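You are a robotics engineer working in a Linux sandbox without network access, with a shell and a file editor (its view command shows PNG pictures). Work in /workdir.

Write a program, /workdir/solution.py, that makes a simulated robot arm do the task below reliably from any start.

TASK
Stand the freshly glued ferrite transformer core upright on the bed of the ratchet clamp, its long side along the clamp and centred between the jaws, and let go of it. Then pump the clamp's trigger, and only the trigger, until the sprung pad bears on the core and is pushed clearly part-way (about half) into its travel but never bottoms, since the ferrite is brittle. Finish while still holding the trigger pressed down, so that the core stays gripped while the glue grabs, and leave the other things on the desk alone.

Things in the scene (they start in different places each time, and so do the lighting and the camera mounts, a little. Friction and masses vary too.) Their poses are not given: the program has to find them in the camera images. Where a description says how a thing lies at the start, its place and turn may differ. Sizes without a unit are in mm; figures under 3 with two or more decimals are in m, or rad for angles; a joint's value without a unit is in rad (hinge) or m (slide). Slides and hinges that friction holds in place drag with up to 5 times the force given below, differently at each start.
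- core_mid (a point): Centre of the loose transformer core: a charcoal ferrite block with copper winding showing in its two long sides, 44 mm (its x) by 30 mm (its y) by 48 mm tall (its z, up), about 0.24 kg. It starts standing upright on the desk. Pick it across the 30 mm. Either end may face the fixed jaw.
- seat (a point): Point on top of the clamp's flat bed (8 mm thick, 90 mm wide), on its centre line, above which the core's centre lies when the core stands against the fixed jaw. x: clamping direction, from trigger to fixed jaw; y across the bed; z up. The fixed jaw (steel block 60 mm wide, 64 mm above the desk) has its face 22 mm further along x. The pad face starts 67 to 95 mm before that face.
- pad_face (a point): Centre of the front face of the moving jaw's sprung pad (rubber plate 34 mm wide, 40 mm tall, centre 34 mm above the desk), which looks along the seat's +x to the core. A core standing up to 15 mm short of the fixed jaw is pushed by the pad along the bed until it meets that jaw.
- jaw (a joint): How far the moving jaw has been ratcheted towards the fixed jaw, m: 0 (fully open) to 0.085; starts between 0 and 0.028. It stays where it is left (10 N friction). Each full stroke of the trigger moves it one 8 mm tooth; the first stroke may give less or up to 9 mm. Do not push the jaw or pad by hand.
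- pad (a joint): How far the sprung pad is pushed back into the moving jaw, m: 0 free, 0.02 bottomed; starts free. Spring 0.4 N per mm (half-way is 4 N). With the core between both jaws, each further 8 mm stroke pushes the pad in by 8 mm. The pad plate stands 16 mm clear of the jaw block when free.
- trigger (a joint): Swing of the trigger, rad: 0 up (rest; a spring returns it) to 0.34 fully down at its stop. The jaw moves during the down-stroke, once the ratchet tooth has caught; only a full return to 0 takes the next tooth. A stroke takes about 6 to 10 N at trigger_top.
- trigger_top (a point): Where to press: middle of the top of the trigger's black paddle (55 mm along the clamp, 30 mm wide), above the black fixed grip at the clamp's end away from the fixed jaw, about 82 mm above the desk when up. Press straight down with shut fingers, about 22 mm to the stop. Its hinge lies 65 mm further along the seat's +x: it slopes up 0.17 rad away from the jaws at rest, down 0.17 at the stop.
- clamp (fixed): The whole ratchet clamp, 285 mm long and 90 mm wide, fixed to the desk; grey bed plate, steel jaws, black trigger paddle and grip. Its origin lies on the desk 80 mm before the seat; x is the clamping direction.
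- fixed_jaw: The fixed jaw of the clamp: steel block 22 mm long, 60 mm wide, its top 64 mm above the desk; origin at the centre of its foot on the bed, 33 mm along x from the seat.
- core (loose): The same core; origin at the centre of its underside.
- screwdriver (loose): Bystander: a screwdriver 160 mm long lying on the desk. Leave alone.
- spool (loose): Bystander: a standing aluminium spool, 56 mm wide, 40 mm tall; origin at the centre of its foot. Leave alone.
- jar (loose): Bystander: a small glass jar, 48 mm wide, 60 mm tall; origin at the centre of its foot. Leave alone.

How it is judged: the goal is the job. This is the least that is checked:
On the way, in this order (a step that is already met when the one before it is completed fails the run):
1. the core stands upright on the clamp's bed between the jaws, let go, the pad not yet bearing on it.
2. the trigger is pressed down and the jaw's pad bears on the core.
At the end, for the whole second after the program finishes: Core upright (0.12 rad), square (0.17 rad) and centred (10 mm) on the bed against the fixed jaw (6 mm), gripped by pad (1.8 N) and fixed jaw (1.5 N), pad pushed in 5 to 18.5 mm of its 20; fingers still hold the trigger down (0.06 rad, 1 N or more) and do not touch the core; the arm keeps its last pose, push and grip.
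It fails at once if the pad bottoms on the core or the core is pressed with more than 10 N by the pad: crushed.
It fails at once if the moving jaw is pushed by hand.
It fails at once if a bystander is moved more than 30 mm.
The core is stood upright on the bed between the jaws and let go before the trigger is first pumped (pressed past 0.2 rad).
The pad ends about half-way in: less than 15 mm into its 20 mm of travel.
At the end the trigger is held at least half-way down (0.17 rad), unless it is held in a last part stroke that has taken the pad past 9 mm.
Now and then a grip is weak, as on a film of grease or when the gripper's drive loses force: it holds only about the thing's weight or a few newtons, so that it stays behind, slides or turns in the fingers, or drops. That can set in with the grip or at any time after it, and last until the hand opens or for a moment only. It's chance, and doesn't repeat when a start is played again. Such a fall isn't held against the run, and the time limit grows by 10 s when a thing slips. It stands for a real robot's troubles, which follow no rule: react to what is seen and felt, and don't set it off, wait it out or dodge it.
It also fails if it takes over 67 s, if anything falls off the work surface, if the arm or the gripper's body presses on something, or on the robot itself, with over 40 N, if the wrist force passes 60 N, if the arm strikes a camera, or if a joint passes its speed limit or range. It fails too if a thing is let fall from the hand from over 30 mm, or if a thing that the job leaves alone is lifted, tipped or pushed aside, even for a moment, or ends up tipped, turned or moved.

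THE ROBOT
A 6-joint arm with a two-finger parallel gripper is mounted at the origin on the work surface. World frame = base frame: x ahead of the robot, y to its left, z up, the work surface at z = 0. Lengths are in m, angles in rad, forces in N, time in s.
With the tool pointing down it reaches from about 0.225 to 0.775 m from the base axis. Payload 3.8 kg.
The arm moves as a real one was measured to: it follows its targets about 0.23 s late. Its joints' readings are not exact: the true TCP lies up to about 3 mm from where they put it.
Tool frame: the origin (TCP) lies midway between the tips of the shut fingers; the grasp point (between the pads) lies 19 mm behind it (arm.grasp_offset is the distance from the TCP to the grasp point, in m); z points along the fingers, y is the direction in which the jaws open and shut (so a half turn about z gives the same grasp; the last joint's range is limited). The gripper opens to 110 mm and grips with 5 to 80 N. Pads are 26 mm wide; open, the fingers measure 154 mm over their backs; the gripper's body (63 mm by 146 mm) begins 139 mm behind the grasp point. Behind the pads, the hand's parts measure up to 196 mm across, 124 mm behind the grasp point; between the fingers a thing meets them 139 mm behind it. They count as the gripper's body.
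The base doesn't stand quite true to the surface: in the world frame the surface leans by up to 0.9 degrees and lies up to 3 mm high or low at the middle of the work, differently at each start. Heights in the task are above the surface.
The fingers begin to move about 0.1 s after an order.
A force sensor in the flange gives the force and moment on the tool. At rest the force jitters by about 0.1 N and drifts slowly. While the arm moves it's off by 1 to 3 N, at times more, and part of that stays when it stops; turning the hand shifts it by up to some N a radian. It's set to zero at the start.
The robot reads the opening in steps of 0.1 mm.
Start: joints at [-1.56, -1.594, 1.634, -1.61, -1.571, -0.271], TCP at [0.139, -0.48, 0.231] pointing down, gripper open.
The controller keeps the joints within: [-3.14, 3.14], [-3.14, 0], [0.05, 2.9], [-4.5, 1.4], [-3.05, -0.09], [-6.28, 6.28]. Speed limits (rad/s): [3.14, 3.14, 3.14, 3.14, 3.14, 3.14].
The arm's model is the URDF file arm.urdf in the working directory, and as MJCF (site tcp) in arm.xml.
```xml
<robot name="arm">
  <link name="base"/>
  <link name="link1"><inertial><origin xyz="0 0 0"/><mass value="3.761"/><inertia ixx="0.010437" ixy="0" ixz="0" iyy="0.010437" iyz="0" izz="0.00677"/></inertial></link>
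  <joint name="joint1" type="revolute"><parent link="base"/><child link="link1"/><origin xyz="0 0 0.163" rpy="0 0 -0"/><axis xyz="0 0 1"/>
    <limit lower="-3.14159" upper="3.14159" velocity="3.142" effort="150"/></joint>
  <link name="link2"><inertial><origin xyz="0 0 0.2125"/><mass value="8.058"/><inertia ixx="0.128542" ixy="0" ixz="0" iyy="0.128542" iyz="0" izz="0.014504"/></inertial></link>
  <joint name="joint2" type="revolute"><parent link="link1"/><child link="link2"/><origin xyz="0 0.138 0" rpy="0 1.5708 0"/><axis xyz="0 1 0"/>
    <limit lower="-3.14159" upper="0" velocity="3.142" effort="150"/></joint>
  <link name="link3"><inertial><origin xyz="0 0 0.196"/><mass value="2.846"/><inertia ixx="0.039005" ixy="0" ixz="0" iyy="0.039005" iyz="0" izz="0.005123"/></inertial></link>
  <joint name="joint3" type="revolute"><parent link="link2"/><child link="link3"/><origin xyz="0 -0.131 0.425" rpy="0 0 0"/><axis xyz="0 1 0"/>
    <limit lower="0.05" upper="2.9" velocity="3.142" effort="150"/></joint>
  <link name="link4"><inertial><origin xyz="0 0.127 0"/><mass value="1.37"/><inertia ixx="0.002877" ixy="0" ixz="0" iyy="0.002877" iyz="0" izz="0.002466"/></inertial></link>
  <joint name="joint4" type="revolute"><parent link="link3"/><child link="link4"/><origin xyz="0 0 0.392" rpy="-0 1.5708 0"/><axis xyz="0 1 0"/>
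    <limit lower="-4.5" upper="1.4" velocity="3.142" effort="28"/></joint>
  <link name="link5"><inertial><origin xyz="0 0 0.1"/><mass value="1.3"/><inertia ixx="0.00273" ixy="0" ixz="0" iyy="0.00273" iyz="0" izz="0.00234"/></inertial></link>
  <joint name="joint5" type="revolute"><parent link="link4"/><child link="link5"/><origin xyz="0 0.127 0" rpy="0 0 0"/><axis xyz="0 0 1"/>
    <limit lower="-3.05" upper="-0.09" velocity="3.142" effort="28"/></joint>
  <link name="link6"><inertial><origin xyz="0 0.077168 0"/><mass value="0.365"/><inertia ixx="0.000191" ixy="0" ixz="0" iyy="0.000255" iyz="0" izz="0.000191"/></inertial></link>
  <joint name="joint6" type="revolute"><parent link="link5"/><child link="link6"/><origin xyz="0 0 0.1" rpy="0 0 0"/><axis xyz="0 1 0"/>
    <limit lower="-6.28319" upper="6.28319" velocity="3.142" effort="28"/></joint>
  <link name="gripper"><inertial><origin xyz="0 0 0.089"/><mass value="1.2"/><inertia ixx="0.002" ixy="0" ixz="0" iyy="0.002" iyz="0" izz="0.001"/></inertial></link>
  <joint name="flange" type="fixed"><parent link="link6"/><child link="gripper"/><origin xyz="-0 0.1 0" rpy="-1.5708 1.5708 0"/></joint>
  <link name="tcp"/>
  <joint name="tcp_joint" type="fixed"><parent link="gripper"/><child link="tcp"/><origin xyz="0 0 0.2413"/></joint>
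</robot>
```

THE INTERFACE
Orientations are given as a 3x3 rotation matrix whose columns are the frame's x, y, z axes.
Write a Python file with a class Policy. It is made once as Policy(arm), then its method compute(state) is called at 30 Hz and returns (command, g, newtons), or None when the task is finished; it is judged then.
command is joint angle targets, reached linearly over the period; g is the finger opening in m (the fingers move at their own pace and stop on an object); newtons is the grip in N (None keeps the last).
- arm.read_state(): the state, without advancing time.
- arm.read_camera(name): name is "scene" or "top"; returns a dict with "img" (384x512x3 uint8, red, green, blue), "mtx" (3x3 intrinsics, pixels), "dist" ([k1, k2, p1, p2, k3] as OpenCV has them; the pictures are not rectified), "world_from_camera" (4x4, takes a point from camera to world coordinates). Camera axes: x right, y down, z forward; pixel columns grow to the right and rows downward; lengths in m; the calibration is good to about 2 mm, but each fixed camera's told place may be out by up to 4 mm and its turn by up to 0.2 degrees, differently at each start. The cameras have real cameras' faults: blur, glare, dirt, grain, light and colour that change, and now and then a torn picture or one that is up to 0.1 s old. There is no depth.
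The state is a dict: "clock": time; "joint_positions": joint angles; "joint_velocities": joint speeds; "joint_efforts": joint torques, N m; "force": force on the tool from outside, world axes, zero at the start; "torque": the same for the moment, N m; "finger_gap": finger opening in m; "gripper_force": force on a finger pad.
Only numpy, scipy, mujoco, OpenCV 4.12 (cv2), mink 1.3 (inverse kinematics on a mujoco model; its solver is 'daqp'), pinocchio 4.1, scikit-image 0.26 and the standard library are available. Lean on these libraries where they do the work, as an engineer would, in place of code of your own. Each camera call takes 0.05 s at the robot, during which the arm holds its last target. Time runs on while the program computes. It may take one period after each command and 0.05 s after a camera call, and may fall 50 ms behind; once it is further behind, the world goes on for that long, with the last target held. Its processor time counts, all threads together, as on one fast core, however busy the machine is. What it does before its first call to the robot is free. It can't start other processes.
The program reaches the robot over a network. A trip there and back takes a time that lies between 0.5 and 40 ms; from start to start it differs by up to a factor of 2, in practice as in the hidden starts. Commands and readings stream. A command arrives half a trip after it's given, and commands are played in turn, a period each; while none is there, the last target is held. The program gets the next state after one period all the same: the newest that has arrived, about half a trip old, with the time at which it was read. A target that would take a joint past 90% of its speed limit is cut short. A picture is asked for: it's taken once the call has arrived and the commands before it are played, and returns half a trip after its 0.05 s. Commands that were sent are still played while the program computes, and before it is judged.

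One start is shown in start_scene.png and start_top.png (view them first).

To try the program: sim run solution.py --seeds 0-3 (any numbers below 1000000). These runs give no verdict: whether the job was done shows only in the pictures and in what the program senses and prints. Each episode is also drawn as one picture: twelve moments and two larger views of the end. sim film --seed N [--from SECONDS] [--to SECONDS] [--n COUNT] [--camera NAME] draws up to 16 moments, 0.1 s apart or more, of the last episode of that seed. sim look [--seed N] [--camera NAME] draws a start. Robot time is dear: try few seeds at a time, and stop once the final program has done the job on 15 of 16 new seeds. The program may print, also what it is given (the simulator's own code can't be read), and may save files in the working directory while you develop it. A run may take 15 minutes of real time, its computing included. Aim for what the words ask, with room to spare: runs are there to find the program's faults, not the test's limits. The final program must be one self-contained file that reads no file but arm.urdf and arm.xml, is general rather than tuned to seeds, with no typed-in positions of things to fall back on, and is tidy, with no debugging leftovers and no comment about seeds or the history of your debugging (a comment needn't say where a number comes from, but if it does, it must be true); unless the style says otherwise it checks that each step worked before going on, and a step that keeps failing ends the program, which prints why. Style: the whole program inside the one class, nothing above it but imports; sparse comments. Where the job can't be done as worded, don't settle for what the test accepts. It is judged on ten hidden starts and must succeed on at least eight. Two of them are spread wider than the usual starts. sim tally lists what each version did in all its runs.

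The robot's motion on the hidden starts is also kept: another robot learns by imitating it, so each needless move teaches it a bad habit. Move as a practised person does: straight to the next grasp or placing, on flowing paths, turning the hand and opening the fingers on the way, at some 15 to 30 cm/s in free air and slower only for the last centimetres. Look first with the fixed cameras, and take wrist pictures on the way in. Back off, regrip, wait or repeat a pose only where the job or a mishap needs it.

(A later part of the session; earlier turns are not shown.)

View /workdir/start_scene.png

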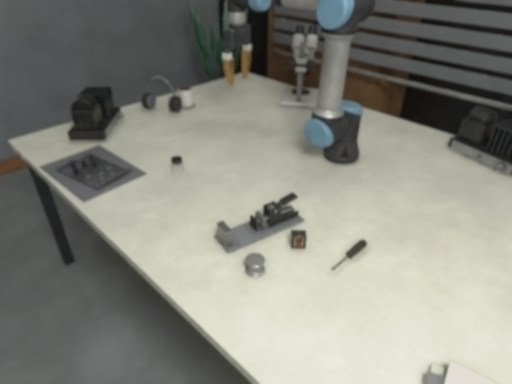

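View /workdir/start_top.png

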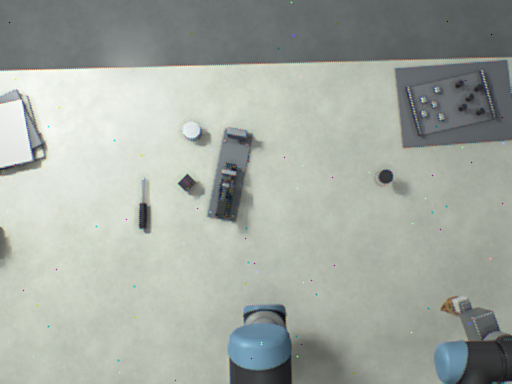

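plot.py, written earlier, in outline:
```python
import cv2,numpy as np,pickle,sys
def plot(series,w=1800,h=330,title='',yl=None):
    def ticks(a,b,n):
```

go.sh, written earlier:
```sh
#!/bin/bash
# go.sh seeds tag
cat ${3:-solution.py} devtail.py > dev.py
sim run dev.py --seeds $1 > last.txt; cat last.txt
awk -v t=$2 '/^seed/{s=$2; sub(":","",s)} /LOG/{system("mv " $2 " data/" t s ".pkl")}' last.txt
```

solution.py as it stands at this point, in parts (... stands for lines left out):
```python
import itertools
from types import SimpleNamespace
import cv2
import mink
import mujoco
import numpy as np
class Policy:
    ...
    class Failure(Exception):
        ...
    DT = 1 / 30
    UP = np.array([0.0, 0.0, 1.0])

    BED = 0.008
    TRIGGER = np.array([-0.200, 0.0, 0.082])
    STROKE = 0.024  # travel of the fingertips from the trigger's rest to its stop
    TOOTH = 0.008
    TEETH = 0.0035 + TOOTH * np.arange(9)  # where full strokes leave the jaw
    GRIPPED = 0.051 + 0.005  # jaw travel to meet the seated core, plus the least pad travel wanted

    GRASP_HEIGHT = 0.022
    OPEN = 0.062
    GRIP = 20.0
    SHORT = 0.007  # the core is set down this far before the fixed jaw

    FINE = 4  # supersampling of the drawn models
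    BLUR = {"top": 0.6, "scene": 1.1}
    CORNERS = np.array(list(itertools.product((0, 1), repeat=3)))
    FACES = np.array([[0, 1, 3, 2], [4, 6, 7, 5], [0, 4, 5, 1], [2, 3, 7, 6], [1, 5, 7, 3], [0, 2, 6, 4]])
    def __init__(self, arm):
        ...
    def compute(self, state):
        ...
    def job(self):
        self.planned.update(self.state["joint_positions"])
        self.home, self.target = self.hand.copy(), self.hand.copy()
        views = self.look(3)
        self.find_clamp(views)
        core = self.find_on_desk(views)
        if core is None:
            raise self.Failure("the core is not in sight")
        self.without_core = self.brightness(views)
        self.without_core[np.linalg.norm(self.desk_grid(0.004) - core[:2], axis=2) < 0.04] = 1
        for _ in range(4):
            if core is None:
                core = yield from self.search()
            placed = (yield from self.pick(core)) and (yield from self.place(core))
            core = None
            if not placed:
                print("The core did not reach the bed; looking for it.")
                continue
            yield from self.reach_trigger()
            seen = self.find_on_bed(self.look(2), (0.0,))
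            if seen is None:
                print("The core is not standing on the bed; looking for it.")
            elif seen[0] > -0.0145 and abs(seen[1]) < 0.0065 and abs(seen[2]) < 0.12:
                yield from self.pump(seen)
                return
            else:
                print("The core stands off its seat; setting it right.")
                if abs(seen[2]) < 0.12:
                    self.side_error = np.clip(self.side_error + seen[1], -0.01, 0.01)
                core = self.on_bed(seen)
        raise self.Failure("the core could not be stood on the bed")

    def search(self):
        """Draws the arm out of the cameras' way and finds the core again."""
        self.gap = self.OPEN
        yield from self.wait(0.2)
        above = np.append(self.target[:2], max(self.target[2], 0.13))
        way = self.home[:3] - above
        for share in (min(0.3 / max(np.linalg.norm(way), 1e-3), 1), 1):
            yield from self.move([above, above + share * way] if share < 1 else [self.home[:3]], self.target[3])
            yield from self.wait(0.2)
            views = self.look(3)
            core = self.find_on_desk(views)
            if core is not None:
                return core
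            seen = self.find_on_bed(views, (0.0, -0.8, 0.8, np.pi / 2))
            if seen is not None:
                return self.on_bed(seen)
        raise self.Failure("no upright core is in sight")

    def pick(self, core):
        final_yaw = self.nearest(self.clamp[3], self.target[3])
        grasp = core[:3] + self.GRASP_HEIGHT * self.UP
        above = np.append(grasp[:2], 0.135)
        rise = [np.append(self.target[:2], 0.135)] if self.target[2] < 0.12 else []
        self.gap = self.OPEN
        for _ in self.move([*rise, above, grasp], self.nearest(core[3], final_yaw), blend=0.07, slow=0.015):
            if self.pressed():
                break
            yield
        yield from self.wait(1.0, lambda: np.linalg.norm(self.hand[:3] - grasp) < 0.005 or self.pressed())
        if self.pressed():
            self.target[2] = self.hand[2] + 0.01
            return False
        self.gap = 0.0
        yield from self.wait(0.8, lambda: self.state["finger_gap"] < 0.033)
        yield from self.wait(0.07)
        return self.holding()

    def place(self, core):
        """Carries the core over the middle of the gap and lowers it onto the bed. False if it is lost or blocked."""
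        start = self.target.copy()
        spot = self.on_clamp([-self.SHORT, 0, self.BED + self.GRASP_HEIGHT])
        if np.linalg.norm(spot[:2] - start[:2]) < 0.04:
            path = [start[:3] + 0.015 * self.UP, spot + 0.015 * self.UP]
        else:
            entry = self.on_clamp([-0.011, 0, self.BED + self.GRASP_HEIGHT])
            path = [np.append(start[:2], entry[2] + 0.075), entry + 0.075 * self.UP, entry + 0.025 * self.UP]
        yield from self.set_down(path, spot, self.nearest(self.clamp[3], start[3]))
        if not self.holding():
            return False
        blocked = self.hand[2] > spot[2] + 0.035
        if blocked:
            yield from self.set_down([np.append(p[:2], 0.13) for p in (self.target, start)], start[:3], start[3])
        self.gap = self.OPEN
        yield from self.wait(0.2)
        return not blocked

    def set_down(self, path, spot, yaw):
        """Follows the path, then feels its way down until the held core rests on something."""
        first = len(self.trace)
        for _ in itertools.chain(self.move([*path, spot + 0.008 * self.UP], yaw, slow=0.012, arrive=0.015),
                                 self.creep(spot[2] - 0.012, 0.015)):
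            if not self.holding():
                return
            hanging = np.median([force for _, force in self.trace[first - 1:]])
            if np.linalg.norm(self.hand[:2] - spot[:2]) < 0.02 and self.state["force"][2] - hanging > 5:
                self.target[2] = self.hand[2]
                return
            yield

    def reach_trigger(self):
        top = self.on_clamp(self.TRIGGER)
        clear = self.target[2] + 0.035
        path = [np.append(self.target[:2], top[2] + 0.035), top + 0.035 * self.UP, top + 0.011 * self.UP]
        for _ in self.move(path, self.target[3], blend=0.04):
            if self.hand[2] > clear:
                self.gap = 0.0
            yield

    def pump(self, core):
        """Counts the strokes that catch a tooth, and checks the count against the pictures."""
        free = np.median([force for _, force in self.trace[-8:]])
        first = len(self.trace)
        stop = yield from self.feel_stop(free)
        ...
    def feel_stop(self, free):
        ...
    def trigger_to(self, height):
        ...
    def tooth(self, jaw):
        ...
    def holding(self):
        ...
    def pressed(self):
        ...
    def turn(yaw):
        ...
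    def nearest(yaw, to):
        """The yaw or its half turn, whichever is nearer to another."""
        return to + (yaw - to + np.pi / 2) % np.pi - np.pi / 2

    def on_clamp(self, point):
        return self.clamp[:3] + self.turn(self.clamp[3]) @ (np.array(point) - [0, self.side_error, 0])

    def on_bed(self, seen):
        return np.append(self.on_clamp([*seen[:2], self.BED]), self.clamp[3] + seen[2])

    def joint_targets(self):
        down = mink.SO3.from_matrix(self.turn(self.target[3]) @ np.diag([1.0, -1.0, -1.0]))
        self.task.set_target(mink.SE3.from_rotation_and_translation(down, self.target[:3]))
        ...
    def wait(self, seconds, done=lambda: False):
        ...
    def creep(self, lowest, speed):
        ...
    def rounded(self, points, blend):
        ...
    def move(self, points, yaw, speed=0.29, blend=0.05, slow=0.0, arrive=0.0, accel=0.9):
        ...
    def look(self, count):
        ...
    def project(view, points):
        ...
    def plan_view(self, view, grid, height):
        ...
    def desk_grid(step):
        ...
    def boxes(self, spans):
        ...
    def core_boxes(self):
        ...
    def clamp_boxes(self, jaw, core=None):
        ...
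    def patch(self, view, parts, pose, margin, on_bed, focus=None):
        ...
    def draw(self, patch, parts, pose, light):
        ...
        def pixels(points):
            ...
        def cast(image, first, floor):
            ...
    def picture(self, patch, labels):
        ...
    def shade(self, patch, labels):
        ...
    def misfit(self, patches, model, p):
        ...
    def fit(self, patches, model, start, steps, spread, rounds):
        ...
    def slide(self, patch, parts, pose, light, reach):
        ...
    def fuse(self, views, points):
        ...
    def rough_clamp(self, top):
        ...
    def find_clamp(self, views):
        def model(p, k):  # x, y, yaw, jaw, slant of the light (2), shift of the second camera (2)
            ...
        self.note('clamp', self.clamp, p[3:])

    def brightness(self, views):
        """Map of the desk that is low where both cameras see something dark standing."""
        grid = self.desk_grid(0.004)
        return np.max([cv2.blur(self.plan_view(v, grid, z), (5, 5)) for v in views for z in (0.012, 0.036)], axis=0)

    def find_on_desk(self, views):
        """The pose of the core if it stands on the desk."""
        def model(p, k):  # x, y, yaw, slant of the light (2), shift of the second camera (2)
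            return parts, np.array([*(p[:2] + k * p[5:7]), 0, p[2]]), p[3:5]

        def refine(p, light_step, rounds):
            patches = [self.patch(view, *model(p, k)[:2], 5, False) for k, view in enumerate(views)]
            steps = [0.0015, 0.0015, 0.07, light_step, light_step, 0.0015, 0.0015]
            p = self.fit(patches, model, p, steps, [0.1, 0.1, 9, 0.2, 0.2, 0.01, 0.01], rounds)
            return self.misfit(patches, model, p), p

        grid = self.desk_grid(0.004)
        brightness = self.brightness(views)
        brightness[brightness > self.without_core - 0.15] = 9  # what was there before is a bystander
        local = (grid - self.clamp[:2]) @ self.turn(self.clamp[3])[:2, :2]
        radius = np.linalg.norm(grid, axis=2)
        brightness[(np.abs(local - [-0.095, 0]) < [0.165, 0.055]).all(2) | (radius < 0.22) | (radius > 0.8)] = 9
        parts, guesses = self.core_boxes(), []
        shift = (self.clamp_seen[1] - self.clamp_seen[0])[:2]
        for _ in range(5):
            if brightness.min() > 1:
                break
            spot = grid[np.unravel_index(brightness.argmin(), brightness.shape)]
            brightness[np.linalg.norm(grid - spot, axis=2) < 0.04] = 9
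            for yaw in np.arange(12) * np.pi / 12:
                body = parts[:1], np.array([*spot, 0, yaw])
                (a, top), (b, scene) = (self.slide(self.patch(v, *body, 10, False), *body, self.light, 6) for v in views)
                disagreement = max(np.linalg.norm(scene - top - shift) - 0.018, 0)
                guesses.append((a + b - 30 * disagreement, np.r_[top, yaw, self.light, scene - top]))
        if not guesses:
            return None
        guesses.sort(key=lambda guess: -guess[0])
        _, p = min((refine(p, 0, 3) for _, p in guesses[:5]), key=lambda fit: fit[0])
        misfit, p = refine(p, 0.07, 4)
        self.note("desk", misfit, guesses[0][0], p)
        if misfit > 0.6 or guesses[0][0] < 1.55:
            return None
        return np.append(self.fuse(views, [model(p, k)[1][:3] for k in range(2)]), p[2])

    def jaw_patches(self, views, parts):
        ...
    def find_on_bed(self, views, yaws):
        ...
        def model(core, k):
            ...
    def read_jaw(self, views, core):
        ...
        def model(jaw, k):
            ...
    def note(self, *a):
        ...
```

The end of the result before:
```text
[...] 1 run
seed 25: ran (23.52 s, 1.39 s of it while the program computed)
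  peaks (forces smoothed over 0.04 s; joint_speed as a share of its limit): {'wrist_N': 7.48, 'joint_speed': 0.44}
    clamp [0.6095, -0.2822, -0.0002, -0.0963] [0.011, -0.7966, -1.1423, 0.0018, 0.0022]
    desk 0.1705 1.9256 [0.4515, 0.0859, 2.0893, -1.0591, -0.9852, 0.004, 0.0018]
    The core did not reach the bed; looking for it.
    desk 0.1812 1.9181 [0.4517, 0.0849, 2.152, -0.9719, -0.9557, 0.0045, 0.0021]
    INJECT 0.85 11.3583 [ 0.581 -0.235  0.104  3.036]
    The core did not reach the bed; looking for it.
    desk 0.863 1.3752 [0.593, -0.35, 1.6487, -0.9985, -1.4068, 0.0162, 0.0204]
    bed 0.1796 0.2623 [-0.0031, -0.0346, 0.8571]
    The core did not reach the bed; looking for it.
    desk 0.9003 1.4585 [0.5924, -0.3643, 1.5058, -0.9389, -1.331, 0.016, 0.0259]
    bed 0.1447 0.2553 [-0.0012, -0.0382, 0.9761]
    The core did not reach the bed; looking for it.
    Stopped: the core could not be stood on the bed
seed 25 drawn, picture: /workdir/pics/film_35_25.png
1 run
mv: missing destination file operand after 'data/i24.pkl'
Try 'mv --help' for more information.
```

```bash
cd /workdir; python3 plot.py i25 3 12; sim film --seed 23 --from 6 --to 9 --n 8; sim film --seed 24 --from 5.4 --to 8 --n 8; sim film --seed 25 --from 11.2 --to 14 --n 8
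```

View /workdir/pics/film_34_24.png

View /workdir/pics/film_35_25.png

View /workdir/pics/film_33_23.png

View /tmp/p.png

```text
picture: /workdir/pics/part_2_23.png
picture: /workdir/pics/part_3_24.png
picture: /workdir/pics/part_4_25.png
```

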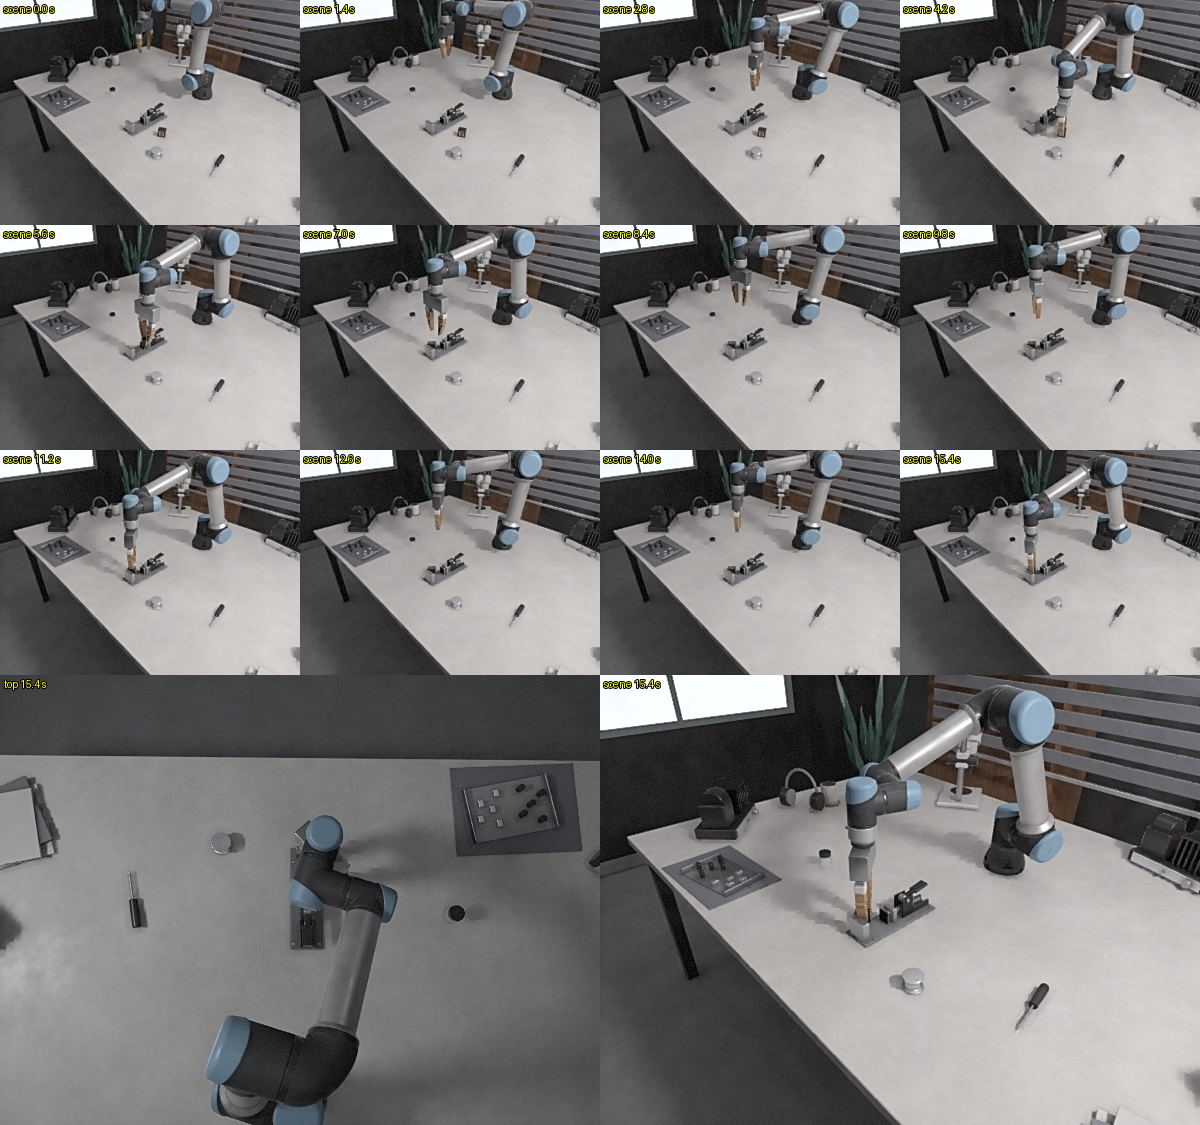

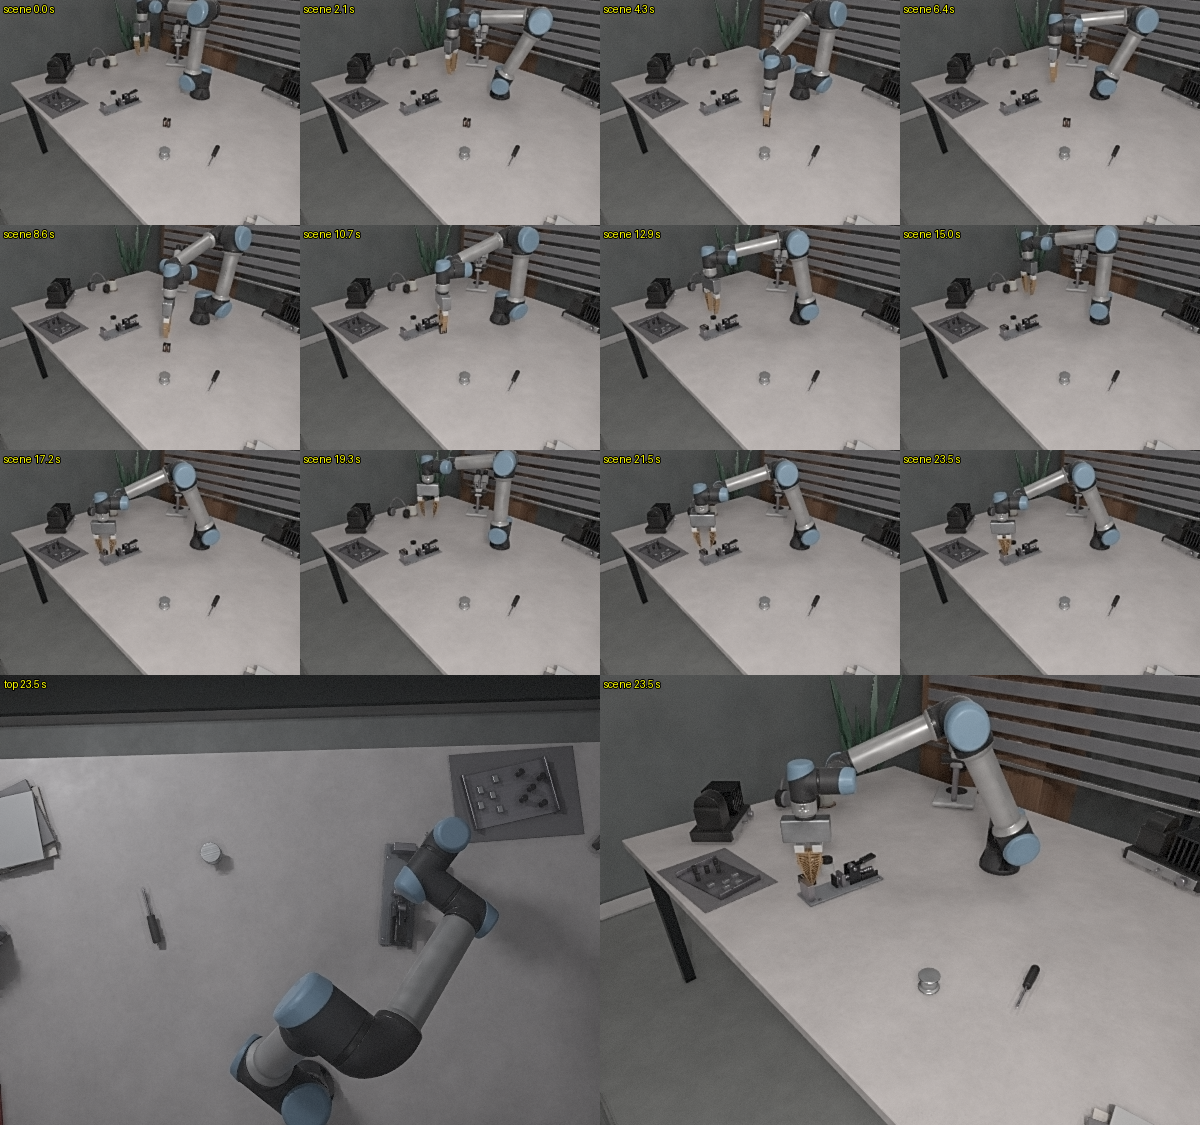

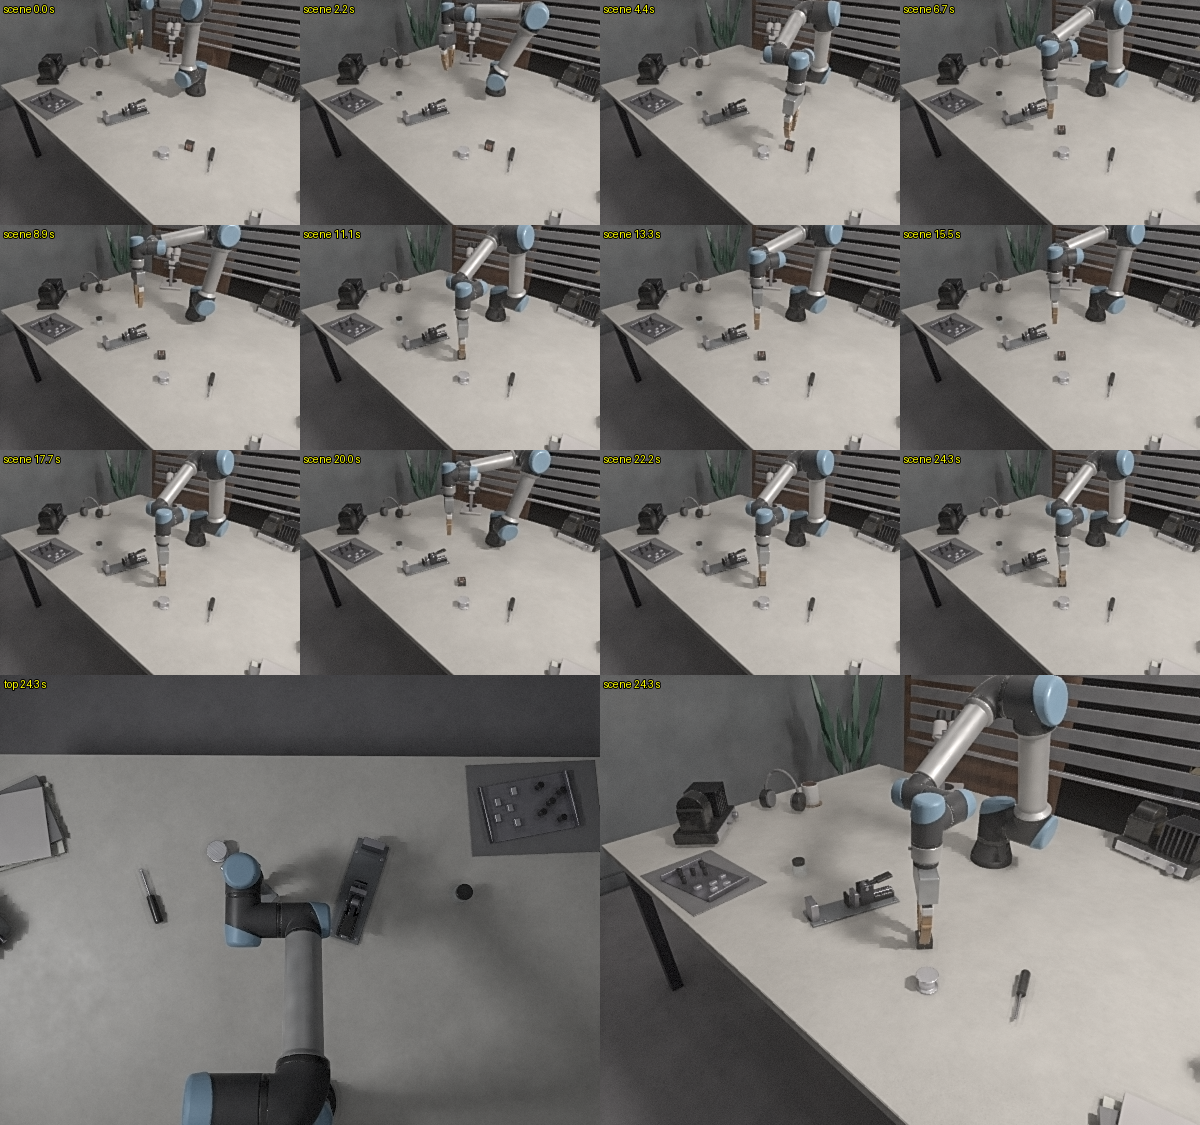

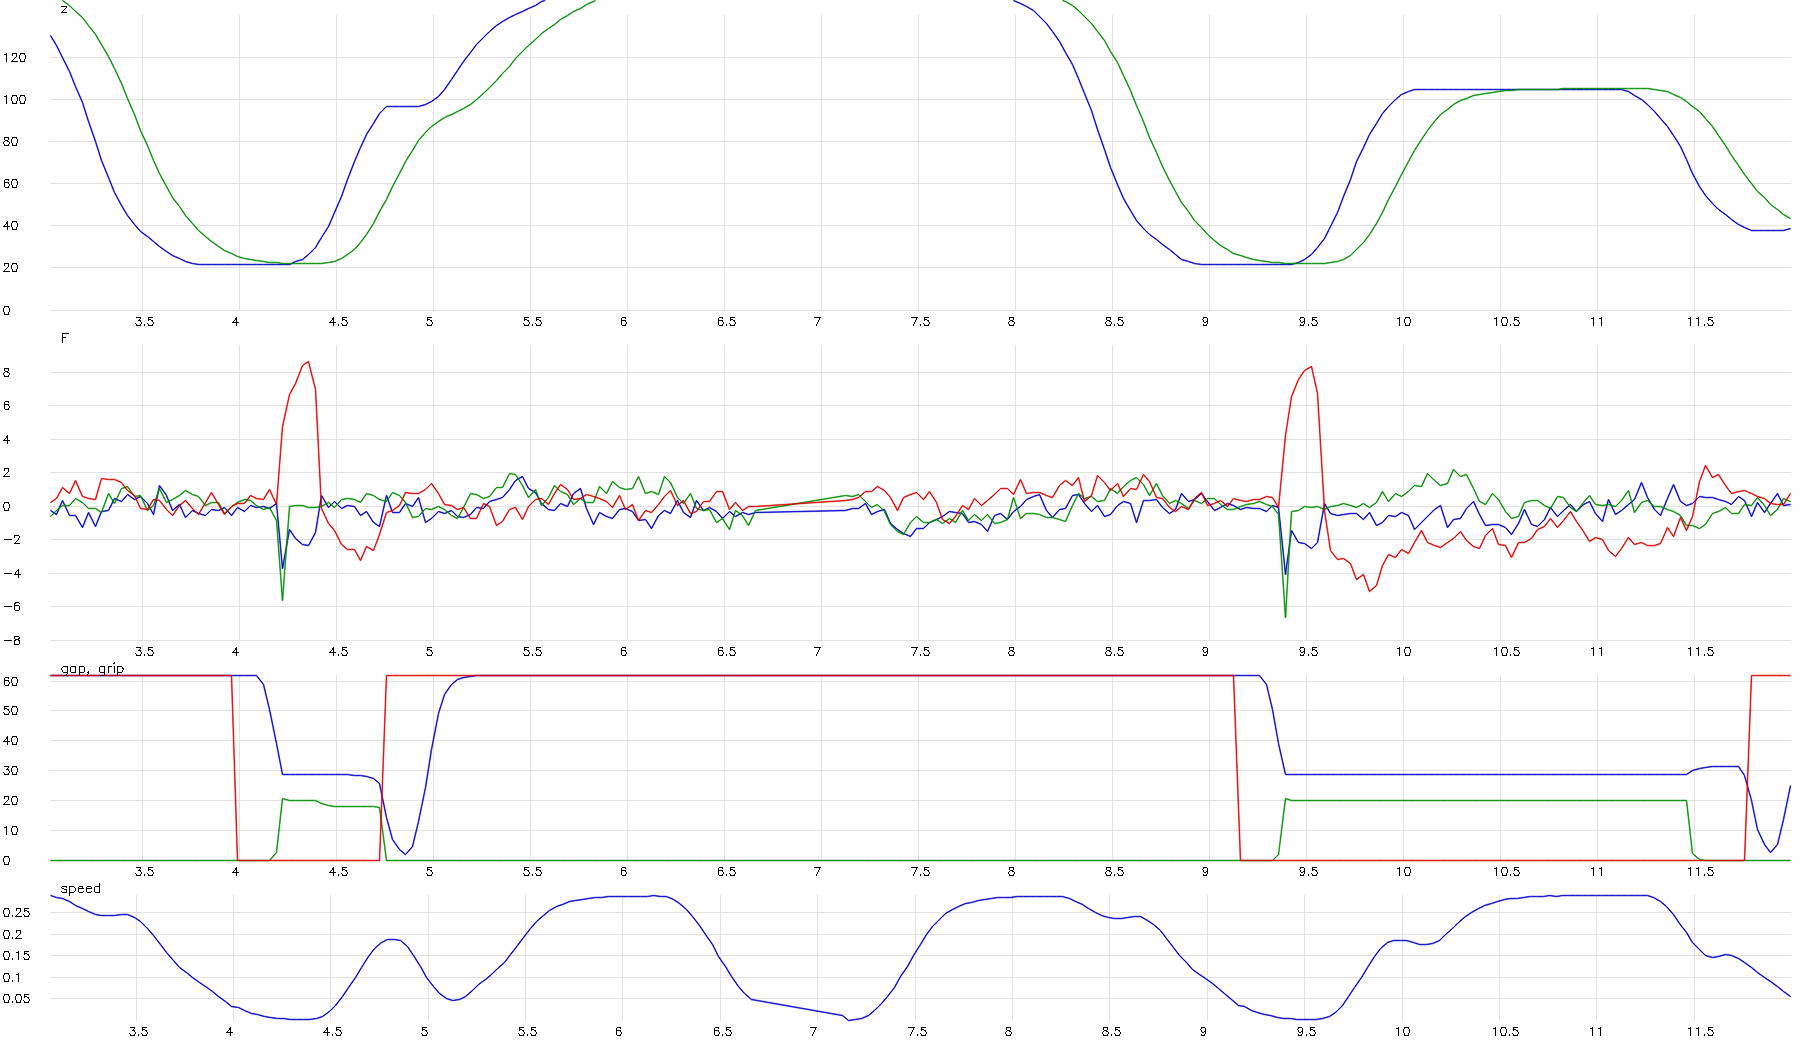

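```bash
cd /workdir; cat > clr.py <<'E'
from plot import *
import glob,os
np.set_printoptions(suppress=True,linewidth=200)
for f in sorted(glob.glob('data/[bd]*.pkl')):
    n=os.path.basename(f)[:-4]; d,a=L(n); c=d['attrs']['clamp']
    t=np.flatnonzero((np.diff(a[:,17])>0))[0]; b=a[t-45:t]; b=b[b[:,7].argmax():]
    R=np.array([[np.cos(c[3]),-np.sin(c[3])],[np.sin(c[3]),np.cos(c[3])]]); l=(b[:,5:7]-c[:2])@R*1e3
    print(n,[(round(np.interp(-(h+22),-b[:,7]*1e3,l[:,0])),round(np.interp(-(h+22),-b[:,7]*1e3,l[:,1]))) for h in (75,66,59,54,40,20)])
r=[]
for n,p in (('i23',[.54,.135,.02]),('i25',[.6,-.33,.02])):
  d,a=L(n); idx=sorted({s[0] for s in d['shots']})
  for cam in ('top','scene'):
    sh=[s[2] for s in d['shots'] if s[0]==idx[-1] and s[1]==cam]; im=np.mean([s['img'] for s in sh],0)
    q=sh[0]['mtx']@(np.linalg.inv(sh[0]['world_from_camera'])@np.r_[p,1])[:3]; u=(q[:2]/q[2]).astype(int)
    im=im[u[1]-24:u[1]+24,u[0]-24:u[0]+24,::-1]; r.append((im/np.percentile(im,90,axis=(0,1))).clip(0,1.1)**.7*230)
cv2.imwrite('/tmp/a.png',cv2.resize(np.hstack(r).astype(np.uint8),None,fx=9,fy=9,interpolation=cv2.INTER_CUBIC))
E
python3 clr.py
```

View /tmp/a.png

```text
b0 [(-22, 22), (-17, 10), (-15, 7), (-14, 5), (-12, 2), (-9, 0)]
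b1 [(-34, 21), (-22, 9), (-19, 6), (-17, 4), (-14, 2), (-9, 0)]
b2 [(-29, 18), (-20, 8), (-18, 5), (-16, 4), (-13, 2), (-9, 0)]
b3 [(-28, 30), (-19, 13), (-17, 8), (-16, 6), (-13, 3), (-9, 1)]
d14 [(-4, 26), (-9, 11), (-10, 7), (-11, 5), (-11, 2), (-9, 0)]
d15 [(-38, 27), (-23, 11), (-19, 7), (-17, 5), (-14, 2), (-10, 0)]
d16 [(-21, 38), (-16, 15), (-15, 9), (-14, 7), (-12, 3), (-9, 1)]
d17 [(-30, 23), (-21, 11), (-18, 7), (-16, 5), (-13, 2), (-9, 0)]
d18 [(-31, 24), (-21, 10), (-18, 7), (-16, 5), (-13, 2), (-9, 0)]
d19 [(-28, 14), (-20, 7), (-17, 5), (-16, 3), (-13, 1), (-9, 0)]
d20 [(-25, 21), (-19, 10), (-16, 6), (-15, 5), (-13, 2), (-9, 0)]
d21 [(-24, 17), (-18, 8), (-16, 5), (-15, 4), (-13, 2), (-8, 0)]
```

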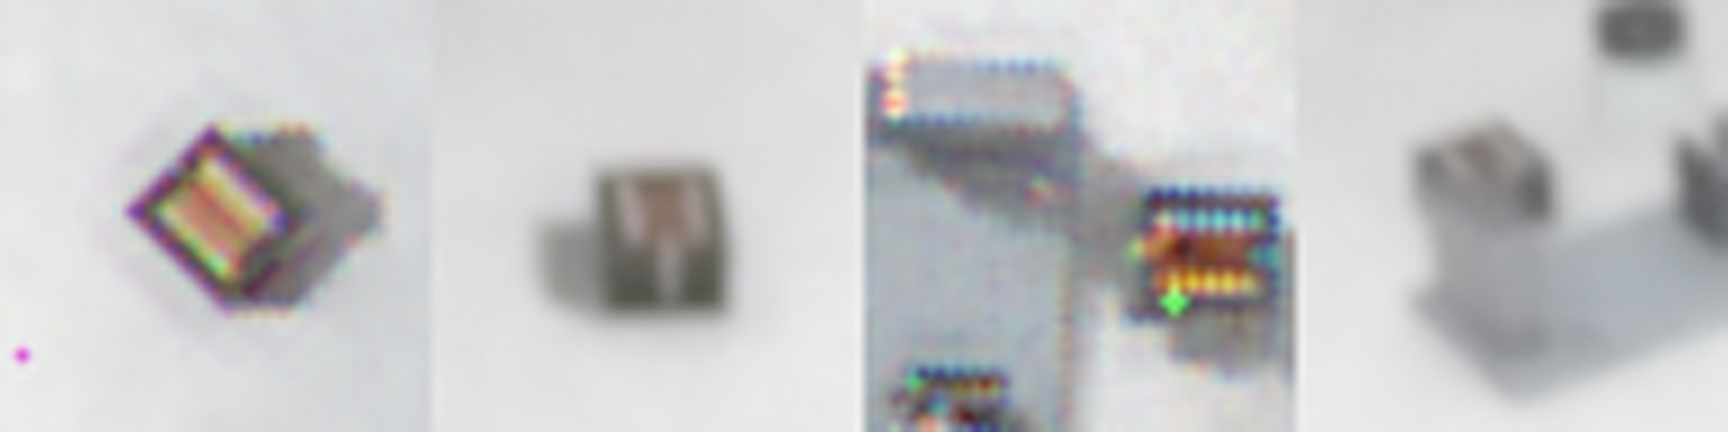

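```bash
cd /workdir; python3 - <<'E'
s=open('solution.py').read()
a=s.index("    def search(self):"); b=s.index("    def reach_trigger(self):")
s=s[:a]+'''    def search(self):
        """Draws the arm out of the cameras' way and finds the core again."""
        self.gap = self.OPEN
        self.target[2] = max(self.target[2], self.hand[2])
        for retreat in (0.3, 2.0):
            above = np.append(self.target[:2], max(self.target[2], self.OVER))
            way = self.home[:3] - above
            yield from self.move([above, above + way * min(retreat / (np.linalg.norm(way) + 1e-6), 1)], self.target[3])
            yield from self.wait(0.1)
            views = self.look(3)
            core = self.find_on_desk(views, may_have_toppled=True)
            if core is not None:
                return core
            seen = self.find_on_bed(views, (0.0, -0.8, 0.8, np.pi / 2))
            if seen is not None:
                return self.on_bed(seen)
        raise self.Failure("no upright core is in sight")

    def pick(self, core):
        if not self.room_for_fingers(core):
            raise self.Failure("the core has landed where the clamp leaves no room for the fingers")
        final_yaw = self.nearest(self.clamp[3], self.target[3])
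        grasp = core[:3] + self.GRASP_HEIGHT * self.UP
        rise = [np.append(self.target[:2], self.OVER)] if self.target[2] < self.OVER - 0.01 else []
        path = [*rise, *self.around_base(grasp), np.append(grasp[:2], self.OVER), grasp]
        self.gap = self.OPEN
        for _ in self.move(path, self.nearest(core[3], final_yaw), blend=0.07, slow=0.015):
            if self.pressed():
                break
            yield
        yield from self.wait(1.0, lambda: np.linalg.norm(self.hand[:3] - grasp) < 0.005 or self.pressed())
        if self.pressed():
            return False
        self.gap = 0.0
        yield from self.wait(0.8, lambda: self.state["finger_gap"] < 0.033)
        yield from self.wait(0.07)
        if self.state["finger_gap"] > 0.04:
            raise self.Failure("the core has toppled: it is too wide in the fingers")
        return self.holding()

    def place(self):
        """Brings the core into the gap from the side and lowers it onto the bed. False if it is lost or blocked."""
        start = self.target.copy()
        height = self.BED + self.GRASP_HEIGHT
        spot = self.on_clamp([-self.SHORT, 0, height])
        x, y = self.in_clamp_frame(start[:2])
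        if -0.06 < x < 0.01 and abs(y) < 0.06:
            path = [np.append(p[:2], spot[2] + 0.012) for p in (start, spot)]
        else:
            middle = -min((self.CONTACT - self.jaw) / 2, 0.014)
            beside = self.on_clamp([middle, np.sign(y) * np.clip(abs(y), 0.08, 0.11), height])
            level = spot[2] + (0.022 if self.way_is_free([start, beside, spot]) else 0.075)
            path = [np.append(p[:2], level) for p in (start, beside, self.on_clamp([middle, 0, height]))]
        yield from self.set_down(path, spot, self.nearest(self.clamp[3], start[3]))
        if not self.holding():
            return False
        blocked = self.hand[2] > spot[2] + 0.035
        if blocked:
            yield from self.set_down([np.append(p[:2], self.OVER) for p in (self.target, start)], start[:3], start[3])
        self.gap = self.OPEN
        yield from self.wait(0.2)
        return not blocked

    def set_down(self, path, spot, yaw):
        """Follows the path, then feels its way down until the held core rests on something."""
        first = len(self.trace)
        carry = self.move([*path, spot + 0.008 * self.UP], yaw, speed=0.23, slow=0.012, arrive=0.015, accel=0.7)
        for _ in itertools.chain(carry, self.creep(spot[2] - 0.012, 0.015)):
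            if not self.holding():
                return
            hanging = np.median([force for _, force in self.trace[first - 1:]])
            arriving = np.linalg.norm(self.hand[:2] - spot[:2]) < 0.02 and len(self.trace) > first + 15
            if arriving and self.state["force"][2] - hanging > 5:
                self.target[2] = self.hand[2]
                return
            yield

'''+s[b:]
s=s.replace("(yield from self.place(core))","(yield from self.place())")
s=s.replace("""    GRIPPED = 0.051 + 0.005  # jaw travel to meet the seated core, plus the least pad travel wanted
""","""    CONTACT = 0.051  # jaw travel at which the pad meets the seated core
    GRIPPED = CONTACT + 0.006  # the first tooth past this leaves the pad 8.5 mm in, the next would leave it 16.5
""")
s=s.replace("    OPEN = 0.062\n","    OVER = 0.135  # fingertip height that clears everything\n    OPEN = 0.062\n")
s=s.replace("""    def on_bed(self, seen):""","""    def in_clamp_frame(self, points):
        return (points - self.clamp[:2]) @ self.turn(self.clamp[3])[:2, :2]

    def around_base(self, goal):
        \"\"\"A via point, if the straight way to the goal would pass too near the robot's base.\"\"\"
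        line = np.linspace(self.target[:2], goal[:2], 30)
        radius = np.linalg.norm(line, axis=1)
        k = radius.argmin()
        return [np.append(line[k] / radius[k] * 0.3, 0.18)] if radius[k] < 0.24 and 0 < k < 29 else []

    def room_for_fingers(self, core):
        corners = np.array(list(itertools.product((-0.013, 0, 0.013), (-0.042, -0.031, 0.031, 0.042))))
        corners = self.in_clamp_frame(core[:2] + corners @ self.turn(core[3])[:2, :2].T)[:, None]
        tall = self.clamp_boxes(self.jaw)[1:, :, :2]
        return not ((corners > tall.min(1) - 0.003) & (corners < tall.max(1) + 0.003)).all(2).any()

    def way_is_free(self, points):
        return True

    def on_bed(self, seen):""")
s=s.replace("local = (grid - self.clamp[:2]) @ self.turn(self.clamp[3])[:2, :2]","local = self.in_clamp_frame(grid)")
s=s.replace("def find_on_desk(self, views):","def find_on_desk(self, views, may_have_toppled=False):")
open('solution.py','w').write(s)
E
cat > inj2.py <<'E'

class Policy(Policy):
    def place(self):
        self.p0 = self.hand.copy(); self.tdrop = None; self.on = True
        r = yield from super().place()
        self.on = False
        return r
    def pump(self, core):
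        print('would pump'); return; yield
    def compute(self, st):
        r = super().compute(st)
        if r is not None and getattr(self, 'on', False):
            if self.tdrop is None and np.linalg.norm(self.hand[:2] - self.p0[:2]) > 0.04:
                self.tdrop = st['clock']; print('INJECT', st['clock'], self.hand.round(3))
            if self.tdrop is not None and st['clock'] < self.tdrop + 0.15:
                return r[0], 0.0315, r[2]
        return r
E
cat solution.py inj2.py > /tmp/inj.py; ./go.sh 0,23,25 j /tmp/inj.py | grep -v "stroke 0.008\|LOG\|printed"
```

```text
seed 0: ran (18.12 s, 0.54 s of it while the program computed)
  peaks (forces smoothed over 0.04 s; joint_speed as a share of its limit): {'wrist_N': 8.61, 'joint_speed': 0.27}
    clamp [0.6003, -0.1811, -0.0001, -0.38] [0.0008, 0.2423, -1.3416, 0.0019, -0.0002]
    desk 0.1719 1.9292 [0.5641, 0.3063, 2.8069, 0.3422, -1.3471, -0.0052, -0.0043]
    INJECT 5.8083 [0.571 0.26  0.049 2.804]
    The core did not reach the bed; looking for it.
    desk 0.0961 1.9205 [0.5809, 0.1245, 2.6695, 0.3677, -1.2356, -0.0022, -0.0046]
    INJECT 11.3 [0.591 0.08  0.049 2.69 ]
    The core did not reach the bed; looking for it.
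    desk 0.4422 1.7938 [0.602, 0.0021, -0.2132, 0.1273, -1.1736, 0.0038, -0.0023]
    Stopped: the core has toppled: it is too wide in the fingers
seed 23: ran (23.6 s, 0.97 s of it while the program computed)
  peaks (forces smoothed over 0.04 s; joint_speed as a share of its limit): {'wrist_N': 11.55, 'joint_speed': 0.68}
    clamp [0.6498, -0.1601, -0.0001, -0.3111] [0.0002, 0.208, -1.05, -0.0016, 0.0031]
    desk 0.2286 1.9423 [0.5406, 0.317, 1.8366, 0.0889, -0.5001, -0.0011, 0.0051]
    INJECT 5.7667 [0.555 0.278 0.049 1.907]
    The core did not reach the bed; looking for it.
    desk 0.2004 1.9307 [0.5669, 0.215, 2.3887, 0.1703, -0.7398, -0.0017, 0.0027]
    INJECT 11.4667 [0.582 0.175 0.049 2.443]
    The core did not reach the bed; looking for it.
    desk 0.1977 1.9379 [0.6057, 0.1024, 2.3605, 0.2383, -0.8306, -0.0014, 0.0028]
    INJECT 17.15 [0.622 0.063 0.049 2.497]
    The core did not reach the bed; looking for it.
    desk 0.6658 1.5294 [0.6455, -0.0795, 2.6571, 0.1747, -1.0393, -0.0069, -0.0055]
    bed 0.0273 0.464 [-0.0006, 0.0332, -1.0711]
    The core did not reach the bed; looking for it.
    Stopped: the core could not be stood on the bed
seed 25: ran (22.75 s, 0.28 s of it while the program computed)
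  peaks (forces smoothed over 0.04 s; joint_speed as a share of its limit): {'wrist_N': 7.29, 'joint_speed': 0.42}
    clamp [0.6095, -0.2822, -0.0002, -0.0963] [0.011, -0.7966, -1.1423, 0.0018, 0.0022]
    desk 0.1705 1.9256 [0.4515, 0.0859, 2.0893, -1.0591, -0.9852, 0.004, 0.0018]
    INJECT 4.8333 [0.476 0.049 0.049 2.197]
    The core did not reach the bed; looking for it.
    desk 0.1721 1.9245 [0.5039, -0.013, 2.4464, -0.875, -1.0993, 0.005, 0.0011]
    INJECT 10.4417 [ 0.529 -0.05   0.049  2.592]
    The core did not reach the bed; looking for it.
    desk 0.1637 1.9311 [0.558, -0.107, 2.7323, -0.8516, -1.2454, 0.0054, 0.0024]
    INJECT 15.9583 [ 0.583 -0.141  0.05   2.877]
    The core did not reach the bed; looking for it.
    desk 0.5743 1.6206 [0.597, -0.1993, 3.0286, -0.6979, -1.1101, -0.0006, -0.0067]
    The core did not reach the bed; looking for it.
    Stopped: the core could not be stood on the bed
seed 0 drawn, picture: /workdir/pics/film_38_0.png
seed 23 drawn, picture: /workdir/pics/film_38_23.png
seed 25 drawn, picture: /workdir/pics/film_38_25.png
3 run
```

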